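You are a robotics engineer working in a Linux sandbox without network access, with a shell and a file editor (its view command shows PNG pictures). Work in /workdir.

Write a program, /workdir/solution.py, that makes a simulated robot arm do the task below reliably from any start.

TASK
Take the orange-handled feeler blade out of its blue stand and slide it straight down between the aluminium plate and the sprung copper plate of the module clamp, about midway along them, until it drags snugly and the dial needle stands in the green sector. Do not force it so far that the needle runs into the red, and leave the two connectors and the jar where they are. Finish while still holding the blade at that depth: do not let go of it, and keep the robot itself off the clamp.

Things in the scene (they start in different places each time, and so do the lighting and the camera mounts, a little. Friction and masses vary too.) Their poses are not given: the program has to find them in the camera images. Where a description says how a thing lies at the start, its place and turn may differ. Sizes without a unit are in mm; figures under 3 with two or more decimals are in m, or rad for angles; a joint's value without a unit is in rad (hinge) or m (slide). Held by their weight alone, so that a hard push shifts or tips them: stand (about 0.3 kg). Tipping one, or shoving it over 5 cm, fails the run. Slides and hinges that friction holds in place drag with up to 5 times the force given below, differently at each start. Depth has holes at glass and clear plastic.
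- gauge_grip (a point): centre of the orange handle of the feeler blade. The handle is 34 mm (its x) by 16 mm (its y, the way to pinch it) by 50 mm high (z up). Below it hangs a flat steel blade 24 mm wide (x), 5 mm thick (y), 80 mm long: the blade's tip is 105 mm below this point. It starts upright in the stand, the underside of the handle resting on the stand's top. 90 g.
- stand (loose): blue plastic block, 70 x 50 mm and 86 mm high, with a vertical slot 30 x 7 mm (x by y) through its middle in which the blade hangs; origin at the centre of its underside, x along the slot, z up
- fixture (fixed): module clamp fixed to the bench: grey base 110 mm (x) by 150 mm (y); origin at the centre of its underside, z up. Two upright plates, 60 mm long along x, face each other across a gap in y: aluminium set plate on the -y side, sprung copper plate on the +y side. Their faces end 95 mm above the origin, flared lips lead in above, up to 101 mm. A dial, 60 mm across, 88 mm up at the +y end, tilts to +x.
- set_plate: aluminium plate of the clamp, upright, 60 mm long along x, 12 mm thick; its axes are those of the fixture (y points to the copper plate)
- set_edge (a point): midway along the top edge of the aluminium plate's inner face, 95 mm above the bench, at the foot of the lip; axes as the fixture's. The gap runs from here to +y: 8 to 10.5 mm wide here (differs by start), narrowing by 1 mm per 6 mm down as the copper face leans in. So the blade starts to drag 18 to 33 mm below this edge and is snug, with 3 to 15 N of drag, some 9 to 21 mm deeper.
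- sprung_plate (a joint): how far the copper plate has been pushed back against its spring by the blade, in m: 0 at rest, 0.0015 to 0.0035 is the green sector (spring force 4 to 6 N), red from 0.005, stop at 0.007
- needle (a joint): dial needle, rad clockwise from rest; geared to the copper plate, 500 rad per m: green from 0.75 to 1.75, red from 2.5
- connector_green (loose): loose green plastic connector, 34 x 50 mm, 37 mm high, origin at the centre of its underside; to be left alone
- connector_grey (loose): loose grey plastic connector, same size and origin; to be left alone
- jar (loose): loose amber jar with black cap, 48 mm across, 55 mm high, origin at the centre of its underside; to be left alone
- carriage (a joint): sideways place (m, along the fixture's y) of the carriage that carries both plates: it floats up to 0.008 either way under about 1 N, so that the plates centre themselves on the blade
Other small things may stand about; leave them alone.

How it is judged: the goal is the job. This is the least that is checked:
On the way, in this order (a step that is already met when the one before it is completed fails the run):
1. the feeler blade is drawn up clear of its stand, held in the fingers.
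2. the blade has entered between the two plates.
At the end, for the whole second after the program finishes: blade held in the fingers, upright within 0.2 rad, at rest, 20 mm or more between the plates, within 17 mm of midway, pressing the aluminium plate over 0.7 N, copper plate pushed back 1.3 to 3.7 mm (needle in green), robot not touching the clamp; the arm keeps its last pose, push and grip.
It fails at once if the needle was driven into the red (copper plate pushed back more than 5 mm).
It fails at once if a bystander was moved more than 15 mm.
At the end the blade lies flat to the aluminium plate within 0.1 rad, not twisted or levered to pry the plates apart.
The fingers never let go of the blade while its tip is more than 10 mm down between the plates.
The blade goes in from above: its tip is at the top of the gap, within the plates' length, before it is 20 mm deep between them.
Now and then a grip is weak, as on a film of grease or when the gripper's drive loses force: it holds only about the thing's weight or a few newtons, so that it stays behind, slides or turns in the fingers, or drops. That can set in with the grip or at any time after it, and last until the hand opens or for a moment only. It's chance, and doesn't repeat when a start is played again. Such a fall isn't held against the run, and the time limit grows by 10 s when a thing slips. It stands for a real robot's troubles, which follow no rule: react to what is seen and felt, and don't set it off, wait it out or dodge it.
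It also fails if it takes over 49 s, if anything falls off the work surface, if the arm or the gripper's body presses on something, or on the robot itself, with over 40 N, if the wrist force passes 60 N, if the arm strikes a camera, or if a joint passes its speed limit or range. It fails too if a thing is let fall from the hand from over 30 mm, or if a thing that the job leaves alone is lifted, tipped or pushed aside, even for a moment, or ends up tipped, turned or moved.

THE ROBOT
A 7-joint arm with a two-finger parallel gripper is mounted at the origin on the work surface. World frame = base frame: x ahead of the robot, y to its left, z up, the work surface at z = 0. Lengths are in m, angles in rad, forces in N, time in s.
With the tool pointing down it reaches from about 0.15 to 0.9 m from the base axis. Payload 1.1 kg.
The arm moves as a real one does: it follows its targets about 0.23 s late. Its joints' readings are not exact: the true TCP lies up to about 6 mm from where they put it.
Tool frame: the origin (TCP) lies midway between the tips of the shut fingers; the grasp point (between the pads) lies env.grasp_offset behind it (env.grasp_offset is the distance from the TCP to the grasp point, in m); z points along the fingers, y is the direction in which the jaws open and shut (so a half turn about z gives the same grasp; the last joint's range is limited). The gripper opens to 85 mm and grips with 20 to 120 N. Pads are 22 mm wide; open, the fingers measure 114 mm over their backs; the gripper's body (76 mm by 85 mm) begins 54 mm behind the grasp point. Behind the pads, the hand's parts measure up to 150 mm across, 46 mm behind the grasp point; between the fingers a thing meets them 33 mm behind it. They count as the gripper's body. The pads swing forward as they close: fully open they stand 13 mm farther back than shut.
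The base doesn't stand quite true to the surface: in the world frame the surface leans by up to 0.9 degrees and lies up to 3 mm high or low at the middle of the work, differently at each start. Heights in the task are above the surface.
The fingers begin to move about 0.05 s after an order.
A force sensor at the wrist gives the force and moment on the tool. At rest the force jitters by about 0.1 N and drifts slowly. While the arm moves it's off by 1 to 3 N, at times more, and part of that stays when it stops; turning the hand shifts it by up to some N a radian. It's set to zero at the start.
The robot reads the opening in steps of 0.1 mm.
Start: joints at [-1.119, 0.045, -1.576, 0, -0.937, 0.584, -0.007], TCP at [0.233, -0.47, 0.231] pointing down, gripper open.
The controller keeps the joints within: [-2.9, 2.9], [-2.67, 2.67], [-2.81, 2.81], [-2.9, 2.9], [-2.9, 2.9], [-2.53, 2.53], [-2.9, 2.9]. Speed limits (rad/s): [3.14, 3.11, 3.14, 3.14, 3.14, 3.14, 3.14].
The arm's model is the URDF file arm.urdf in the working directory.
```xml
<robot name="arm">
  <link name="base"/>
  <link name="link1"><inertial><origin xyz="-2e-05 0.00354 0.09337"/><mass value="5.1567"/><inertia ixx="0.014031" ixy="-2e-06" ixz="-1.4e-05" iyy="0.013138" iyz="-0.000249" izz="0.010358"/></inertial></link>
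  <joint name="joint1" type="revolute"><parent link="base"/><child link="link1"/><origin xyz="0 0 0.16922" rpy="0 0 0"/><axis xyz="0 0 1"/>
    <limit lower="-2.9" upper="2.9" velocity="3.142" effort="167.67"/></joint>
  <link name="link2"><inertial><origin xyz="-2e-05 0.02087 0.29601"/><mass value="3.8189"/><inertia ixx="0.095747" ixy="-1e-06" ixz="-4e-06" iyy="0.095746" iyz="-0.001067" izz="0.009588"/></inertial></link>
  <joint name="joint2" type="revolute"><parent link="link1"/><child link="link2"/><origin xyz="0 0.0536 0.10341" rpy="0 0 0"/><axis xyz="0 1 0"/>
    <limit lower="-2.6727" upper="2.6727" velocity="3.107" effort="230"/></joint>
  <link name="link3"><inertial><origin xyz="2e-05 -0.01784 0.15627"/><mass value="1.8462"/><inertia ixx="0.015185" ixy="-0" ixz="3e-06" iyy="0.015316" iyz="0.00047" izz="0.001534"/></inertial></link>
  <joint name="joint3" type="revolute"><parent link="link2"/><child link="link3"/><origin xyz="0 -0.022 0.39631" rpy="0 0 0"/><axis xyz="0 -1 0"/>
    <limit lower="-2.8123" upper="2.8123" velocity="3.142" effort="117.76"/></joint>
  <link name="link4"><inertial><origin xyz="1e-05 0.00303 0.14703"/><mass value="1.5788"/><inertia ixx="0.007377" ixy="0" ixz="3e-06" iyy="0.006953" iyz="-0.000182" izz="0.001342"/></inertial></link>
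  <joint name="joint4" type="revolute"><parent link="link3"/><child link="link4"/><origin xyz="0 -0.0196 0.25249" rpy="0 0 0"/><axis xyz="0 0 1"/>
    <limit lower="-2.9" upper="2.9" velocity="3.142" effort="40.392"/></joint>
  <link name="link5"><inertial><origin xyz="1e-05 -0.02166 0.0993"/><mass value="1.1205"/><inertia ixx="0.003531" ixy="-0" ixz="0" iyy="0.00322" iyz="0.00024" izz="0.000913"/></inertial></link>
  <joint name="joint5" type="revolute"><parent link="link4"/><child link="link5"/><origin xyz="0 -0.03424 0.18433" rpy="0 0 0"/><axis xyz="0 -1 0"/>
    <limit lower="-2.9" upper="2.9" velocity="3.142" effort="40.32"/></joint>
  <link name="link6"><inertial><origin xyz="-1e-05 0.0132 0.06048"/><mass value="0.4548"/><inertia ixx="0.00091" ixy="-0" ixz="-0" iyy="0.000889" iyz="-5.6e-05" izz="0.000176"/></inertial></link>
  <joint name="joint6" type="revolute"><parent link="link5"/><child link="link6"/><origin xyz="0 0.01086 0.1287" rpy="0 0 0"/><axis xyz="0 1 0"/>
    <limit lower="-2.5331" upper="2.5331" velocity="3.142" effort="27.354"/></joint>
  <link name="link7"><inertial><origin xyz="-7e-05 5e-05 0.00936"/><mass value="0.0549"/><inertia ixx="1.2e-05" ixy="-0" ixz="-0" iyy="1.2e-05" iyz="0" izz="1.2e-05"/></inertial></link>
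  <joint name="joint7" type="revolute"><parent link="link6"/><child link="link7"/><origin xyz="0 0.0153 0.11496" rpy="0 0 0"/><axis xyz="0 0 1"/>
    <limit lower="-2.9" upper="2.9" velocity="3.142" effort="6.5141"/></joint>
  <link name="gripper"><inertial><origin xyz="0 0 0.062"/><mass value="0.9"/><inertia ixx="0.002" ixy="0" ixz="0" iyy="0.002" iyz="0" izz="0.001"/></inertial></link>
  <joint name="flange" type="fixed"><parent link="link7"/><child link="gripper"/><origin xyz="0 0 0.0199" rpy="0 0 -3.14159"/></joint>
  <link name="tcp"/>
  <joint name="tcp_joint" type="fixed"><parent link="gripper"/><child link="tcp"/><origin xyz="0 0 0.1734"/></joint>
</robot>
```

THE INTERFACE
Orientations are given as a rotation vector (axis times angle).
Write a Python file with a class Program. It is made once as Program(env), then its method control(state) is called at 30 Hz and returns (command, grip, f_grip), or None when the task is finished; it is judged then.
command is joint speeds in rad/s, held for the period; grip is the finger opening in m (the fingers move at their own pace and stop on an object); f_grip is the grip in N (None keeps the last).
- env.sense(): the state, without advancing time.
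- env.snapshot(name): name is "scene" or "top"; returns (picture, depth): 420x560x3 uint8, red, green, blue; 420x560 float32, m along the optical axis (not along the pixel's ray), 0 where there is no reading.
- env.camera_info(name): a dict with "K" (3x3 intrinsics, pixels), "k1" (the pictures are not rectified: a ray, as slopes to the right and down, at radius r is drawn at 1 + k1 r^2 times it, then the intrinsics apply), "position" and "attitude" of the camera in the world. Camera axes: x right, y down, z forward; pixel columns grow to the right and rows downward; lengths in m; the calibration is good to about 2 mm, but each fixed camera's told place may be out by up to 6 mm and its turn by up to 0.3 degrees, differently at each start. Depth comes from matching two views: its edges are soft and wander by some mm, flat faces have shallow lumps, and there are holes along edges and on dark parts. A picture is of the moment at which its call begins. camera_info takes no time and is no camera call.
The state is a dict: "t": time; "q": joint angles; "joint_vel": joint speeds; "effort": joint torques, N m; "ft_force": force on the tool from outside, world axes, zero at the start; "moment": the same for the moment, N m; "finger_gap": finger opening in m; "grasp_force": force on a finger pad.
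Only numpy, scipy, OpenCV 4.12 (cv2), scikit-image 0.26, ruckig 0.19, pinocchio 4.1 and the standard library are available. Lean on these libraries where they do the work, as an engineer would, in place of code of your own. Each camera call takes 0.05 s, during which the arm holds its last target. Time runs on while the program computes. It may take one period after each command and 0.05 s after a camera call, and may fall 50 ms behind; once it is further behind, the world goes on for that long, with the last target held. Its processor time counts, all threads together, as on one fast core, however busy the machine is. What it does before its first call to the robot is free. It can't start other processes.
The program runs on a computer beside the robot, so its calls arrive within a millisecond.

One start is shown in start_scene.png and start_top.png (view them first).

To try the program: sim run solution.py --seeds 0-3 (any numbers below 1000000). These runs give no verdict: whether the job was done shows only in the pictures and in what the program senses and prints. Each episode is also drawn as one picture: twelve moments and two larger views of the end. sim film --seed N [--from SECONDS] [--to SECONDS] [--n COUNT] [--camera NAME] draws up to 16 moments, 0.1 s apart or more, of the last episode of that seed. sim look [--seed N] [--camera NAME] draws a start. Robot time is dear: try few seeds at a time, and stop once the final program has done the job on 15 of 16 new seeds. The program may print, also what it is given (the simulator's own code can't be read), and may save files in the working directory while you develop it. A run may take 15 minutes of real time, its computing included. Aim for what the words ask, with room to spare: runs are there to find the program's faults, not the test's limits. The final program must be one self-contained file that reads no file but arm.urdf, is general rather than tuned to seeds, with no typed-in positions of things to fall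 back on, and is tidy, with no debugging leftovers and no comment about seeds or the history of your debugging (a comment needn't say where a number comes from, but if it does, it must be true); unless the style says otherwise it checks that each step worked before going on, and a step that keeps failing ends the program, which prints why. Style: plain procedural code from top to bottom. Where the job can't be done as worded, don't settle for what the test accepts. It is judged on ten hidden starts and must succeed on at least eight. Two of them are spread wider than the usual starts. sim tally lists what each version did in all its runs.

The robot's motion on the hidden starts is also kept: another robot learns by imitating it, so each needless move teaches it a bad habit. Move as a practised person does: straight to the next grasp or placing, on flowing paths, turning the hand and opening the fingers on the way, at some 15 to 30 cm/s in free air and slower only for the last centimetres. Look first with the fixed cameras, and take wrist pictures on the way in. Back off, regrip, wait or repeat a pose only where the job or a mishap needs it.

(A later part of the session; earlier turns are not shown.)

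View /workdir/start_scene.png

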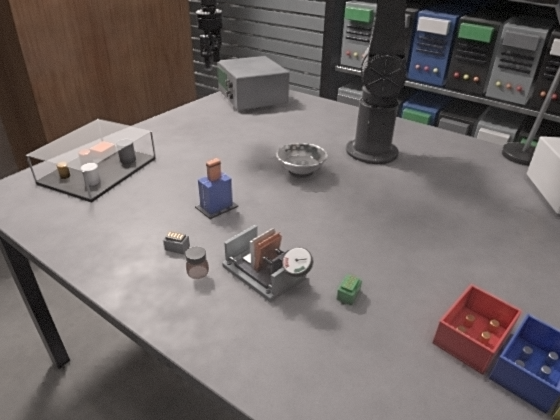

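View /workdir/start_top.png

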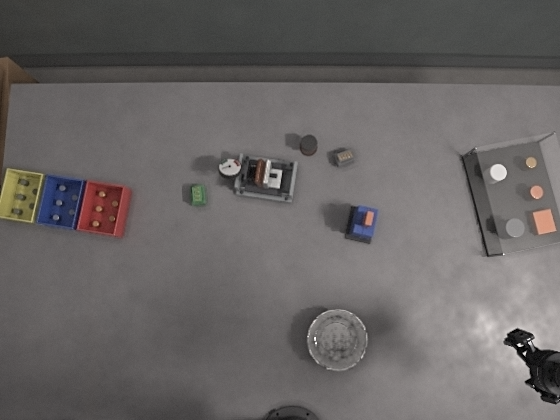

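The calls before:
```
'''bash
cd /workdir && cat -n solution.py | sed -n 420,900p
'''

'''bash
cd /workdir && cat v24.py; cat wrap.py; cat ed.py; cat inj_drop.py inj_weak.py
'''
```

```text
   420	    blade = local[between & ~orange & beyond & (apart > 42 * MM) & (apart < 0.105)]
   421	    if len(blade) < 25:  # edge-on it leaves no depth, so keep the line it is known to have
   422	        blade = s.hold.translation + np.outer(np.linspace(-0.03, -0.1, 300), s.hold.rotation[:, 2])
   423	    across = np.cross(Y, s.hold.rotation[:, 2]) @ s.hold.rotation * [0.4, 1.2, 0]
   424	
   425	    def hold(x):
   426	        return pin.SE3(pin.exp3(0.02 * x[2] * Y) @ s.hold.rotation, s.hold.translation + MM * np.array([x[0], 0, x[1]]))
   427	
   428	    def misfit(x):
   429	        return np.r_[handle_misfit(hold(x), handle), in_frame(hold(x), blade) @ across / MM, 0.2 * x]
   430	
   431	    start = np.r_[s.hold.rotation[::2, 2] * s.hold.actInv(middle)[2] / MM, 0]
   432	    return hold(least_squares(misfit, start, loss="soft_l1", f_scale=2.0, max_nfev=12).x)
   433	
   434	
   435	def look_at_hold(s, shot, hand):
   436	    """Take over what has clearly changed in how the blade is held; True if it has slid in the fingers."""
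   437	    seen = see_hold(s, shot, hand)
   438	    shift = s.hold.actInv(seen).act(TIP) - TIP
   439	    slid = abs(shift[2]) > 6 * MM
   440	    s.disturbed = s.disturbed or slid
   441	    if is_slanted(s):
   442	        trust_turn = s.disturbed or (hand * s.hold).rotation[2, 2] > 0.95
   443	    else:  # a turn needs a slip to cause it, and cannot be judged edge-on
   444	        view = hand.actInv(s.scene.eye)
   445	        trust_turn = s.disturbed and abs(view[1]) > 0.5 * np.linalg.norm(view) and abs(shift[0]) > 12 * MM
   446	    if trust_turn:
   447	        s.hold = seen
   448	    elif slid:
   449	        s.hold = s.hold * pin.SE3(np.eye(3), shift[2] * Z)
   450	    return slid
   451	
   452	
   453	# ---------------------------------------------------------------- moving the arm
   454	
   455	def grasp_frame(s, q):
   456	    """The frame at the grasp point for the given joints, on the bench as the arm believes it."""
   457	    pin.framesForwardKinematics(s.model, s.data, q)
   458	    return s.bench.actInv(s.data.oMf[s.tcp]) * pin.SE3(np.eye(3), -s.env.grasp_offset * Z)
   459	
   460	
   461	def solve_joints(s, q, pose, rounds):
   462	    """Damped least-squares steps from q towards a grasp-frame pose."""
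   463	    for _ in range(rounds):
   464	        now = grasp_frame(s, q)
   465	        J = pin.computeFrameJacobian(s.model, s.data, q, s.tcp, pin.LOCAL)
   466	        J[:3] += s.env.grasp_offset * pin.skew(Z) @ J[3:]
   467	        error = pin.log6(now.actInv(pose)).vector
   468	        q = q + J.T @ np.linalg.solve(J @ J.T + 1e-4 * np.eye(6), error / max(1, np.linalg.norm(error) / 0.3))
   469	        q = np.clip(q, s.model.lowerPositionLimit + 0.05, s.model.upperPositionLimit - 0.05)
   470	    return q
   471	
   472	
   473	def coordinates(pose):
   474	    return np.r_[pose.translation, pin.log3(pose.rotation @ DOWN)]
   475	
   476	
   477	def pose_at(x):
   478	    return pin.SE3(pin.exp3(np.array(x[3:])) @ DOWN, np.array(x[:3]))
   479	
   480	
   481	def hand_pose(s):
   482	    return shifted(grasp_frame(s, s.state["q"]), s.offset)
   483	
   484	
   485	def ordered_pose(s):
   486	    return shifted(pose_at(s.path.current_position), s.offset)
   487	
   488	
   489	def aim(s, pose, speed, straight=True, urgent=False):
   490	    """Head for a hand pose from the present motion, in a straight line or else each axis at its own pace.
   491	    Urgent limits hold until the motion has died down, since the gentle ones could not stop it in time."""
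   492	    moving = np.abs(s.path.current_velocity[:3]).max() > 0.005 or np.abs(s.path.current_acceleration[:3]).max() > 0.1
   493	    s.urgent = urgent = urgent or (s.urgent and moving)
   494	    s.path.target_position = coordinates(shifted(pose, -s.offset))
   495	    s.path.target_velocity = [0.0] * 6
   496	    s.path.max_velocity = [speed] * 3 + [1.3] * 3
   497	    s.path.max_acceleration = [2.5 if urgent else 0.9] * 3 + [4.0] * 3
   498	    s.path.max_jerk = [25.0 if urgent else 7.0] * 3 + [30.0] * 3
   499	    s.path.synchronization = Synchronization.Phase if straight else Synchronization.No
   500	    s.path.control_interface = ControlInterface.Position
   501	
   502	
   503	def glide(s, pose, speed):
   504	    """Follow a hand pose that shifts from period to period, at no more than the given speed."""
   505	    aim(s, pose, speed, straight=False)
   506	    left = np.subtract(s.path.target_position, s.path.current_position)
   507	    s.path.target_velocity = np.clip(8 * left, np.negative(s.path.max_velocity), s.path.max_velocity)
   508	    s.path.control_interface = ControlInterface.Velocity
   509	
   510	
   511	def to_go(s):
   512	    """What is left of the ordered move, in x, y and z."""
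   513	    return np.subtract(s.path.target_position, s.path.current_position)[:3]
   514	
   515	
   516	def turn_to_go(s):
   517	    return np.linalg.norm(np.subtract(s.path.target_position, s.path.current_position)[3:])
   518	
   519	
   520	def brake(s, rise=0.0, urgent=False):
   521	    """Stop where the present motion runs out, or that much higher."""
   522	    ahead = np.array(s.path.current_position) + (0.08 if urgent else 0.2) * np.array(s.path.current_velocity)
   523	    aim(s, shifted(pose_at(ahead), s.offset + rise * Z), FAST, straight=False, urgent=urgent)
   524	
   525	
   526	def tick(s):
   527	    """One control period along the path; notes when the grip gives way."""
   528	    s.planner.update(s.path, s.step)
   529	    s.step.pass_to_input(s.path)
   530	    speeds = (solve_joints(s, s.q, pose_at(s.step.new_position), 2) - s.q) / DT
   531	    speeds /= max(1, np.abs(speeds).max() / 2.4)
   532	    s.q = s.q + speeds * DT
   533	    yield speeds, s.opening, SQUEEZE
   534	    if s.was_firm and not is_firm(s):
   535	        s.slipped = s.disturbed = True
   536	    s.was_firm = is_firm(s)
   537	
   538	
   539	def arrive(s, within):
   540	    """Finish the move and let the lagging arm catch up."""
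   541	    for _ in range(int(6 / DT)):
   542	        lag = ordered_pose(s).translation - hand_pose(s).translation
   543	        if np.linalg.norm(to_go(s)) < 0.3 * MM and turn_to_go(s) < 0.01 and np.linalg.norm(lag) < within:
   544	            return
   545	        yield from tick(s)
   546	    raise Failure("the arm does not get to where it was sent")
   547	
   548	
   549	def photograph(s):
   550	    """A scene picture and the hand's pose at that moment."""
   551	    s.state = s.env.sense()
   552	    return s.env.snapshot("scene"), hand_pose(s)
   553	
   554	
   555	def is_firm(s):
   556	    return s.state["grasp_force"] > WEAK
   557	
   558	
   559	def is_empty(s):
   560	    return s.state["finger_gap"] < EMPTY
   561	
   562	
   563	def is_slanted(s):
   564	    """Whether the blade is held otherwise than straight down and across its thickness."""
   565	    return s.hold.rotation[2, 2] > -0.9 or s.width > 20 * MM
   566	
   567	
   568	def drawn_up(s, grasp):
   569	    """The hand pose straight above the grasp, with the handle at carrying height."""
   570	    return shifted(grasp, (CARRY - TIP[2] - (grasp * s.hold).translation[2]) * Z)
   571	
   572	
   573	def above_gap(s, tip, sideways=0.0):
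   574	    """The hand pose that holds the blade upright in line with the gap, its tip at the given height."""
   575	    place = s.clamp.act(np.array([0, BLADE_Y + sideways, tip]) - TIP)
   576	    return pin.SE3(s.upright, place) * s.hold.inverse()
   577	
   578	
   579	def tip_height(s, hand):
   580	    return (hand * s.hold).act(TIP)[2]
   581	
   582	
   583	# ---------------------------------------------------------------- the steps
   584	
   585	def survey(s):
   586	    """Find the bench, the clamp and the stand with both cameras; returns the blade's pose."""
   587	    cams = s.top, s.scene
   588	    s.first_shots = [s.env.snapshot(cam.name) for cam in cams]
   589	    pictures, depths = zip(*s.first_shots)
   590	    s.bench = bench_frame(np.mean([level_camera(*view) for view in zip(cams, depths)], 0))
   591	    top_points = cloud(s.top, depths[0])
   592	    dials, s.clamp_yaw = find_clamp(cams, pictures, top_points)
   593	    stands, stand_yaw = find_stand(cams, pictures, top_points)
   594	    s.clamp = pin.SE3(turn(s.clamp_yaw), dials[1] - turn(s.clamp_yaw) @ DIAL_CENTRE)
   595	    disagreement = (dials[1] - dials[0] + stands[1] - stands[0]) / 2
   596	    s.top.eye = s.top.eye + disagreement
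   597	    s.offset = disagreement / 2
   598	    s.path.current_position = coordinates(grasp_frame(s, s.q))
   599	    return pin.SE3(turn(stand_yaw), stands[1] + HANDLE_IN_STAND)
   600	
   601	
   602	def lowest_point(hand):
   603	    return min((corners(box) @ hand.rotation.T)[:, 2].min() for box in HAND) + hand.translation[2]
   604	
   605	
   606	def can_follow(s, poses):
   607	    """Whether the joints can follow a straight path through the hand poses."""
   608	    q, start = s.q, np.array(s.path.current_position)
   609	    for pose in poses:
   610	        for x in np.linspace(start, coordinates(pose), 12):
   611	            q = solve_joints(s, q, pose_at(x), 2)
   612	        if np.linalg.norm(pin.log6(grasp_frame(s, q).actInv(pose)).vector) > 2 * MM:
   613	            return False
   614	        start = x
   615	    return True
   616	
   617	
   618	def plan_grasp(s, gauge, obstacles):
   619	    """Choose how to pinch the handle: across its thickness from above if it stands, else from a slant
   620	    that lets the hand turn it upright. Sets the hold and returns the hand's pose."""
   621	    options = []
   622	    for axis, side, slant, half_turn in product((1, 0), (1, -1), np.radians(np.arange(-90, 91, 15)), (0, np.pi)):
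   623	        jaw = side * np.eye(3)[axis]
   624	        R = pin.exp3(slant * jaw) @ np.c_[np.cross(jaw, -Z), jaw, -Z]
   625	        grasp = gauge * pin.SE3(R, -3 * MM * R[:, 2])
   626	        rise = max(0, 2.5 * MM - lowest_point(grasp))
   627	        upright = s.clamp.rotation @ turn(half_turn)
   628	        tilt = np.arccos(np.clip(-grasp.rotation[2, 2], -1, 1))
   629	        twists = [np.linalg.norm(pin.log3(rotation @ DOWN)) for rotation in (grasp.rotation, upright @ R)]
   630	        hides_dial = -(turn(half_turn) @ R)[:2, 2].sum()
   631	        if rise < 20 * MM and tilt < 1.1 and max(twists) < 2.5:
   632	            cost = tilt**2 + slant**2 + 0.5 * hides_dial * abs(slant) + 0.1 * sum(twists) + 0.3 * (axis == 0)
   633	            options.append((cost, axis, shifted(grasp, rise * Z), upright))
   634	    for _, axis, grasp, s.upright in sorted(options, key=lambda option: option[0]):
   635	        s.width, s.hold = np.ptp(HANDLE[axis]), grasp.actInv(gauge)
   636	        in_the_way = max(sum((box_distance(in_frame(shifted(grasp, up * Z), obstacles), box) < 2 * MM).sum()
   637	                             for box in HAND) for up in (0, 0.03, 0.06))
   638	        if in_the_way < 8 and can_follow(s, [shifted(grasp, 0.1 * Z), grasp, drawn_up(s, grasp), above_gap(s, CARRY)]):
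   639	            return grasp
   640	    raise Failure("the handle lies where the fingers cannot get at it")
   641	
   642	
   643	def reach(s, grasp):
   644	    """Bring the open fingers round the handle, correcting the aim by a picture on the way in."""
   645	    before = shifted(grasp, max(65 * MM, 0.16 - grasp.translation[2]) * Z)
   646	    s.opening = s.width + CLEARANCE
   647	    aim(s, before, FAST)
   648	    while np.linalg.norm(to_go(s)) > 40 * MM or turn_to_go(s) > 0.4:
   649	        yield from tick(s)
   650	    look_at_hand(s, *photograph(s))
   651	    aim(s, before, FAST)
   652	    while np.linalg.norm(to_go(s)) > 22 * MM or turn_to_go(s) > 0.15 or s.state["finger_gap"] < s.opening - 8 * MM:
   653	        yield from tick(s)
   654	    if lowest_point(grasp) < 10 * MM:
   655	        aim(s, shifted(grasp, 12 * MM * Z), 0.17, straight=False)
   656	        yield from arrive(s, 8 * MM)
   657	    aim(s, grasp, 0.17, straight=False)
   658	    yield from arrive(s, 4 * MM)
   659	
   660	
   661	def pinch(s):
   662	    """Shut the fingers; True once they squeeze firmly."""
   663	    s.opening = 0.0
   664	    firm = 0
   665	    for _ in range(int(0.6 / DT)):
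   666	        yield from tick(s)
   667	        firm = firm + 1 if is_firm(s) else 0
   668	        if firm == 2:
   669	            s.slipped = s.disturbed = False
   670	            return True
   671	    return False
   672	
   673	
   674	def loosen(s, grasp):
   675	    """Open the fingers a little and bring them back to the grasp."""
   676	    s.opening = s.width + 16 * MM
   677	    brake(s, urgent=True)
   678	    for _ in range(int(0.15 / DT)):
   679	        yield from tick(s)
   680	    aim(s, grasp, 0.15)
   681	    yield from arrive(s, 3 * MM)
   682	
   683	
   684	def take_out(s, grasp):
   685	    """Grip the handle and draw the blade up; False if it is not in the fingers then.
   686	    A grip that gives way before the blade has properly left its seat is taken afresh."""
   687	    for _ in range(TRIES):
   688	        firm = yield from pinch(s)
   689	        if abs(s.state["finger_gap"] - s.width) > 4 * MM:
   690	            return False
   691	        if firm:
   692	            aim(s, drawn_up(s, grasp), 0.2)
   693	            while not s.slipped and (hand_pose(s).translation - grasp.translation)[2] < 9 * MM:
   694	                yield from tick(s)
   695	            if not s.slipped:
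   696	                break
   697	        yield from loosen(s, grasp)
   698	    else:
   699	        raise Failure("the fingers get no firm grip on the handle")
   700	    while to_go(s)[2] > 25 * MM and not is_empty(s):
   701	        yield from tick(s)
   702	    if not is_empty(s) and look_at_hold(s, *photograph(s)):
   703	        s.slipped = True
   704	    return not is_empty(s)
   705	
   706	
   707	def put_back(s, seat_in_stand):
   708	    """Return the blade to its slot, feeling for the opening; False if it does not get there."""
   709	    def hand_for(height, sideways):
   710	        return seat_in_stand * pin.SE3(np.eye(3), np.array([0, sideways, height])) * s.hold.inverse()
   711	
   712	    clear = np.ptp(BLADE[2])
   713	    aim(s, hand_for(clear + 35 * MM, 0), FAST)
   714	    yield from arrive(s, 8 * MM)
   715	    look_at_hold(s, *photograph(s))
   716	    for sideways in MM * np.array([0, 1.3, -1.3, 2.6, -2.6]):
   717	        aim(s, hand_for(clear + 8 * MM, sideways), 0.1, urgent=True)
   718	        yield from arrive(s, 2 * MM)
   719	        aim(s, hand_for(clear - 20 * MM, sideways), 0.02, straight=False)
   720	        pushes = [s.state["ft_force"][2]]
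   721	        while to_go(s)[2] < -0.3 * MM and np.mean(pushes[-2:]) - np.mean(pushes[:6]) < 1.5:
   722	            yield from tick(s)
   723	            pushes.append(s.state["ft_force"][2])
   724	        if is_empty(s):
   725	            return False
   726	        if to_go(s)[2] > -0.3 * MM:
   727	            seated = hand_for(8 * MM, sideways)
   728	            aim(s, shifted(seated, max(0, STAND[2, 1] + 7 * MM - lowest_point(seated)) * Z), 0.12)
   729	            yield from arrive(s, 4 * MM)
   730	            return True
   731	    raise Failure("the grip stays weak and the blade does not go back into its slot")
   732	
   733	
   734	def carry(s):
   735	    """Bring the blade over the gap; returns 'over', 'weak' or 'lost'.
   736	    If it slips on the way, stop, lift it clear and see how it hangs."""
   737	    for _ in range(TRIES):
   738	        if s.slipped:
   739	            s.slipped = False
   740	            brake(s, 25 * MM)
   741	            while not is_empty(s) and np.linalg.norm(to_go(s)) > MM:
   742	                yield from tick(s)
   743	            if is_empty(s):
   744	                return "lost"
   745	            look_at_hold(s, *photograph(s))
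   746	            if s.from_stand and not (is_firm(s) and -12 * MM < s.hold.translation[2] < 28 * MM):
   747	                return "weak"
   748	        aim(s, above_gap(s, CARRY), FAST)
   749	        while not s.slipped and not is_empty(s) and (np.linalg.norm(to_go(s)) > 25 * MM or turn_to_go(s) > 0.15):
   750	            yield from tick(s)
   751	        if is_empty(s):
   752	            return "lost"
   753	        if not s.slipped:
   754	            if is_slanted(s):  # the hand is still swinging round
   755	                yield from arrive(s, 2 * MM)
   756	            shot, hand = photograph(s)
   757	            look_at_hold(s, shot, look_at_hand(s, shot, hand))
   758	            s.dial_marks = np.maximum(dark_rays(s, shot[0]), 0) * (NEEDLE_ANGLES > 0.6)
   759	            aim(s, above_gap(s, CARRY), FAST)
   760	            while np.linalg.norm(to_go(s)) > 6 * MM or turn_to_go(s) > 0.04:
   761	                yield from tick(s)
   762	            return "over"
   763	    raise Failure("the blade keeps slipping")
   764	
   765	
   766	def insert(s, sideways):
   767	    """Slide the blade down until the needle is mid-green. Returns 'snug', 'stuck', 'slipped' or 'lost'."""
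   768	    goal = SHALLOWEST_SNUG
   769	    free, unread, still, next_look = [], 0, 0, 0.0
   770	    best_angle, best_tip = 0.1, SHALLOWEST_SNUG - 4 * MM
   771	    deadline = s.state["t"] + 12
   772	    while s.state["t"] < deadline:
   773	        hand = hand_pose(s)
   774	        tip, ordered_tip = tip_height(s, hand), tip_height(s, ordered_pose(s))
   775	        if is_empty(s):
   776	            return "lost"
   777	        if s.slipped and best_angle < 0.2:  # not yet wedged, so it still comes out freely
   778	            return "slipped"
   779	
   780	        # The push on the blade, against the readings just before it reached the lips. The sideways
   781	        # part comes from the moment as far as the lever allows, since that is steadier than the force.
   782	        wrench = np.array([s.state["ft_force"], s.state["moment"]]) @ s.clamp.rotation
   783	        if tip > LIPS + 6 * MM or not free:
   784	            free = free[-4:] + [wrench]
   785	        force, moment = wrench - np.mean(free, 0)
   786	        _, y, z = ((hand * s.hold).act(TIP) - hand.act(SENSOR)) @ s.clamp.rotation
   787	        side = (z * (y * force[2] - moment[0]) + y**2 * force[1]) / (y**2 + z**2)
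   788	        if force[2] > (12 if tip > LIPS - 14 * MM else 26):
   789	            return "stuck"
   790	
   791	        # Give way sideways, so that the carriage's friction leaves both plates pressing alike.
   792	        excess = side - np.clip(side, -1.2, 2.2)
   793	        sideways = np.clip(sideways + np.clip(excess, -4, 4) * MM * DT, -9 * MM, 9 * MM)
   794	
   795	        if tip < LIPS - (4 if s.disturbed or is_slanted(s) else 16) * MM and s.state["t"] >= next_look:
   796	            shot, hand = photograph(s)
   797	            next_look = s.state["t"] + 0.25
   798	            angle = read_needle(s, shot[0], max(0, NEEDLE_GOAL - (tip - goal) / DEPTH_PER_RAD))
   799	            unread = unread + 1 if angle is None else 0
   800	            if unread > 5:
   801	                raise Failure("the needle cannot be read")
   802	            if angle is not None:
   803	                if angle > best_angle + 0.1:
   804	                    best_angle, best_tip = angle, tip
   805	                sliding = not is_firm(s) and tip < best_tip - 6 * MM
   806	                if sliding and angle < NEEDLE_GOAL - 0.3:
   807	                    return "slipped"
   808	                if still >= 3 and abs(angle - NEEDLE_GOAL) < (0.2 if is_firm(s) else 0.35):
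   809	                    return "snug"
   810	                wanted = tip - (NEEDLE_GOAL - angle) * DEPTH_PER_RAD - MM
   811	                if sliding:
   812	                    goal = max(goal, ordered_tip)
   813	                elif angle < 0.2:
   814	                    goal = min(goal, wanted)
   815	                elif angle > NEEDLE_GOAL + 0.2:
   816	                    goal = wanted
   817	                elif angle < NEEDLE_GOAL - 0.15:
   818	                    goal = min(wanted, ordered_tip)
   819	        if lowest_point(hand) < LIPS + 8 * MM and to_go(s)[2] < -MM:
   820	            return "slipped"
   821	        speed = np.interp(ordered_tip, [SHALLOWEST_SNUG, LIPS - 15 * MM, LIPS + 3 * MM, CARRY], [0.022, 0.04, 0.04, 0.11])
   822	        glide(s, above_gap(s, goal, sideways), speed)
   823	        yield from tick(s)
   824	        moved = np.linalg.norm(hand_pose(s).translation - hand.translation)
   825	        still = still + 1 if abs(tip - goal) < 2.5 * MM and abs(excess) < 0.8 and moved < 0.07 * MM else 0
   826	    raise Failure("the needle does not settle in the green")
   827	
   828	
   829	def seat(s):
   830	    """Carry the blade to the clamp and insert it; returns 'snug', 'weak' or 'lost'.
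   831	    A blade that lands on a plate is lifted and tried a little to one side, then to the other."""
   832	    sideways = MM * np.array([0, 4.5, -4.5])
   833	    for _ in range(TRIES):
   834	        outcome = yield from carry(s)
   835	        if outcome == "over":
   836	            outcome = yield from insert(s, sideways[0])
   837	        if outcome not in ("stuck", "slipped"):
   838	            return outcome
   839	        aim(s, shifted(hand_pose(s), (CARRY - tip_height(s, hand_pose(s))) * Z), 0.12, urgent=True)
   840	        yield from arrive(s, 8 * MM)
   841	        s.slipped = outcome == "slipped"
   842	        if outcome == "stuck":
   843	            sideways = np.roll(sideways, -1)
   844	    raise Failure("the blade does not go into the gap")
   845	
   846	
   847	def still_stands(s, gauge):
   848	    """Whether the scene camera still shows the handle at the given pose."""
   849	    spots = corners(MM * np.array([[-8, 0, 8], [0, 0, 0], [-15, 0, 15]])) @ gauge.rotation.T + gauge.translation
   850	    return is_orange(sample(s.env.snapshot("scene")[0], project(s.scene, spots[None]))).mean() > 0.85
   851	
   852	
   853	def recover(s, gauge):
   854	    """The blade has left the fingers: find it again; returns its pose and a grasp for it."""
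   855	    s.opening = s.width + CLEARANCE
   856	    over_clamp = np.linalg.norm(s.clamp.actInv(hand_pose(s).translation)[:2]) < 40 * MM
   857	    brake(s, max(0, 0.23 - lowest_point(ordered_pose(s))) if over_clamp else 0)
   858	    yield from arrive(s, 15 * MM)
   859	    if gauge.rotation[2, 2] > 0.99 and still_stands(s, gauge):
   860	        return gauge, plan_grasp(s, gauge, np.empty((0, 3)))
   861	    out_of_view = ordered_pose(s).translation * [1, 1, 0]
   862	    aim(s, pin.SE3(DOWN, 0.3 * out_of_view / np.linalg.norm(out_of_view) + 0.3 * Z), FAST)
   863	    yield from arrive(s, 20 * MM)
   864	    gauge, obstacles = find_loose_gauge(s)
   865	    return gauge, plan_grasp(s, gauge, obstacles)
   866	
   867	
   868	def job(s):
   869	    gauge = in_stand = survey(s)
   870	    grasp = plan_grasp(s, gauge, np.empty((0, 3)))
   871	    yield from reach(s, grasp)
   872	    for _ in range(TRIES):
   873	        s.from_stand = gauge is in_stand
   874	        hold, offset = s.hold, s.offset
   875	        outcome = "lost"
   876	        if (yield from take_out(s, grasp)):
   877	            outcome = yield from seat(s)
   878	        if outcome == "snug":
   879	            print("The blade is snug and the needle is in the green.")
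   880	            return
   881	        s.offset = offset
   882	        if outcome == "weak" and (yield from put_back(s, in_stand)):
   883	            s.hold = hold
   884	            yield from loosen(s, grasp)
   885	        else:
   886	            gauge, grasp = yield from recover(s, gauge)
   887	            yield from reach(s, grasp)
   888	    raise Failure("the blade keeps getting away")
   889	
   890	
   891	class Program:
   892	    def __init__(self, env):
   893	        model = pin.buildModelFromUrdf("arm.urdf")
   894	        self.s = SimpleNamespace(
   895	            env=env, top=make_camera(env, "top"), scene=make_camera(env, "scene"),
   896	            model=model, data=model.createData(), tcp=model.getFrameId("tcp"),
   897	            planner=Ruckig(6, DT), path=InputParameter(6), step=OutputParameter(6), urgent=False,
   898	            q=None,             # the joint target
   899	            offset=None,        # from where the joints put the hand to where the camera sees it
   900	            hold=None,          # the blade's pose in the hand
```

```text
from v14 import *
rng=np.random.default_rng(0)
rows=[];
for i in range(18):
    d=lib.load(i);rows.append([lib.proj(np.array(p),d['scene_info'])[1] for p in([.33,-.35,.39],[.4,-.25,.39],[.33,.0,.39],[.33,.35,.39],[.72,.35,.39],[.72,-.35,.39])])
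print('collar row min/max',np.min(rows,0),np.max(rows,0))
d=lib.load(0);s,g=mk({n:d[n+'_info'] for n in('top','scene')},{n:d[n][0] for n in('top','scene')},d['st']['q']);q0=s.q.copy();x0=np.array(s.path.current_position);bad=0;worst=0;low=1
def go():
    s.planner.update(s.path,s.step);s.step.pass_to_input(s.path)
for n in range(3000):
    s.path.current_position=x0+rng.normal(0,1e-3,6);s.path.current_velocity=[0]*6;s.path.current_acceleration=[0]*6
    P=lambda z:pin.SE3(turn(rng.uniform(-1,1))@DOWN,np.array([rng.uniform(.35,.72),rng.uniform(-.35,.35),z]))
    try:
        a=P(.114);b=P(.239);aim(s,shifted(a,.065*Z),FAST)
        while np.linalg.norm(to_go(s))>.04 or turn_to_go(s)>.4: go()
        a=shifted(a,rng.normal(0,.005,3));aim(s,shifted(a,.065*Z),FAST)
        while np.linalg.norm(to_go(s))>.022 or turn_to_go(s)>.15: go()
        aim(s,a,.17,straight=False)
        for k in range(35):
            go();t=to_go(s);low=min(low,-t[2])
            if -t[2]<.043: worst=max(worst,np.linalg.norm(t[:2]))
        aim(s,shifted(a,.125*Z),.2)
        while to_go(s)[2]>.025: go()
        aim(s,b,FAST)
        while np.linalg.norm(to_go(s))>.025 or turn_to_go(s)>.15: go()
        b=shifted(b,rng.normal(0,.002,3));aim(s,b,FAST)
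        while np.linalg.norm(to_go(s))>.006 or turn_to_go(s)>.04: go()
        for k in range(90): glide(s,shifted(b,[0,1e-4*k*(k%7==0),-.07]),.04);go()
    except Exception as e: bad+=1;print(str(e)[:80])
print('errors',bad,'xy left at handle top mm',worst*1000,'undershoot',low*1000)
s.path.current_position=x0;s.q=q0
for x,y in product((.33,.5,.72),(-.38,0,.38)):
    ok=[]
    for yaw in(-1.5,-.8,0,.8,1.5):
        try: gr=plan_grasp(s,pin.SE3(turn(yaw),np.array([x,y,.111])),np.empty((0,3)));ok.append('%.1f/%s'%(coordinates(gr)[5],is_slanted(s)))
        except Failure: ok.append('no')
    print(x,y,ok)

import pickle as _pk, time as _tm, inspect as _in
_P=Program;_rn=read_needle;_lh=look_at_hand;_sh=see_hold;EV=[]
np.set_printoptions(precision=1,suppress=True,linewidth=200)
def read_needle(s,p,e):
    a=_rn(s,p,e)
    if s.hold is not None: EV.append('%.1f:%s@%.0f'%(s.state['t'],'None' if a is None else '%.2f'%a,1000*tip_height(s,hand_pose(s))))
    return a
def look_at_hand(s,shot,hand):
    r=_lh(s,shot,hand);EV.append('%.1f:hand%s'%(s.state['t'],(r.translation-hand.translation)*1000));return r
def see_hold(s,shot,hand):
    r=_sh(s,shot,hand);d=s.hold.actInv(r);EV.append('%.1f:hold%s/%.2f'%(s.state['t'],(d.act(TIP)-TIP)*1000,np.linalg.norm(pin.log3(d.rotation))));return r
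class Program(_P):
    def __init__(self,env):
        self.log=[];self.shots=[];self.ph=None;self.weak=False
        def snap(n):
            r=env.snapshot(n);self.shots.append((n,self.s.state['t'],r));return r
        super().__init__(SimpleNamespace(sense=env.sense,snapshot=snap,camera_info=env.camera_info,grasp_offset=env.grasp_offset))
    def control(self,st):
        s=self.s;r=super().control(st);g=self.steps;ph=[]
        while g is not None and g.gi_frame is not None: ph.append(g.gi_code.co_name);last=g;g=g.gi_yieldfrom
        ph='/'.join(p for p in ph if p not in('job','tick','seat','arrive'))
        if ph!=self.ph: EV.append('\n  %.1f %s'%(st['t'],ph));self.ph=ph
        w=1<st['grasp_force']<45 and s.opening==0
        if w and not self.weak: EV.append('%.1f:WEAK%.0f'%(st['t'],st['grasp_force']))
        if self.weak and not w: EV.append('%.1f:end%.0f'%(st['t'],st['grasp_force']))
        self.weak=w
        if s.hold is not None:
            self.log.append(dict(st,ph=ph,T=hand_pose(s).homogeneous,Tc=ordered_pose(s).homogeneous,hold=s.hold.homogeneous,cmd=None if r is None else r[0]))
            r=inject(self,st,r,ph)
        if r is None:
            key='%d'%(s.env.camera_info('top')['position'][0]*1e6);print(key,' '.join(EV))
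            I=[l for l in self.log if l['ph']=='insert']
            if I:
                R=s.clamp.rotation;F=np.array([l['ft_force'] for l in I])@R;M=np.array([l['moment'] for l in I])@R;G=[s.clamp.actInv(pin.SE3(l['T']@l['hold'])).act(TIP)*1000 for l in I]
                k=max(5,int(np.argmax([g[2]<108 for g in G])));F-=F[k-5:k].mean(0);M-=M[k-5:k].mean(0);lip=[i for i,g in enumerate(G) if 88<g[2]<106] or [0]
                print('  END tip',G[-1],'F',F[-5:].mean(0),'side %.1f [%.1f %.1f] Mz %.2f My %.2f'%(M[-3:,0].mean()/.26,M[k:,0].min()/.26,M[k:,0].max()/.26,M[-3:,2].mean(),M[-3:,1].mean()),'lip Fz %.1f y'%F[lip,2].max(),G[lip[0]][:2],'grip %.0f'%st['grasp_force'],'tcpz %.0f'%(1000*hand_pose(s).act(.0187*Z)[2]))
            _pk.dump(dict(log=self.log,shots=self.shots+[('scene',st['t'],s.env.snapshot('scene'))],info={n:s.env.camera_info(n) for n in('top','scene')},clamp=s.clamp.homogeneous if hasattr(s,'clamp') else None),open('data/run_%s.pkl'%key,'wb'))
        return r
def inject(self,st,r,ph): return r
s=open('solution.py').read()
def rep(a,b):
    global s
    assert s.count(a)==1,a
    s=s.replace(a,b)
def between(a,b,new):
    global s
    i=s.index(a);j=s.index(b,i);s=s[:i]+new+s[j:]
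def save(): open('solution.py','w').write(s)

def inject(self,st,r,ph):
    if r is not None and ph=='carry' and not getattr(self,'done',0):
        self.t0=getattr(self,'t0',st['t'])
        if st['t']-self.t0>DELAY:
            if st['t']-self.t0>DELAY+.2: self.done=1
            return r[0],0.03,60
    return r
DELAY=[.2,.45,.7,.9][_tm.time_ns()//1000%4];EV.append("delay %s"%DELAY)
_fl=find_loose_gauge
def find_loose_gauge(s):
    g,o=_fl(s);EV.append('found %s z%s y%s'%(g.translation*1000,g.rotation[:,2]*100,g.rotation[:,1]*100));return g,o

_c0=Program.control
def _control(self,st):
    s=self.s
    if self.ph=='carry' and not hasattr(self,'t0'): self.t0=st['t']+DELAY
    if st['t']>getattr(self,'t0',99) and not getattr(self,'done',0):
        if s.opening>0: self.done=1
        else: st=dict(st,grasp_force=min(st['grasp_force'],20.)); s.env.sense=lambda:dict(ENV.sense(),grasp_force=20.)
    if getattr(self,'done',0): s.env.sense=ENV.sense
    return _c0(self,st)
_i0=Program.__init__
def _init(self,env):
    global ENV; ENV=env; _i0(self,env)
Program.control=_control;Program.__init__=_init
DELAY=.5
```

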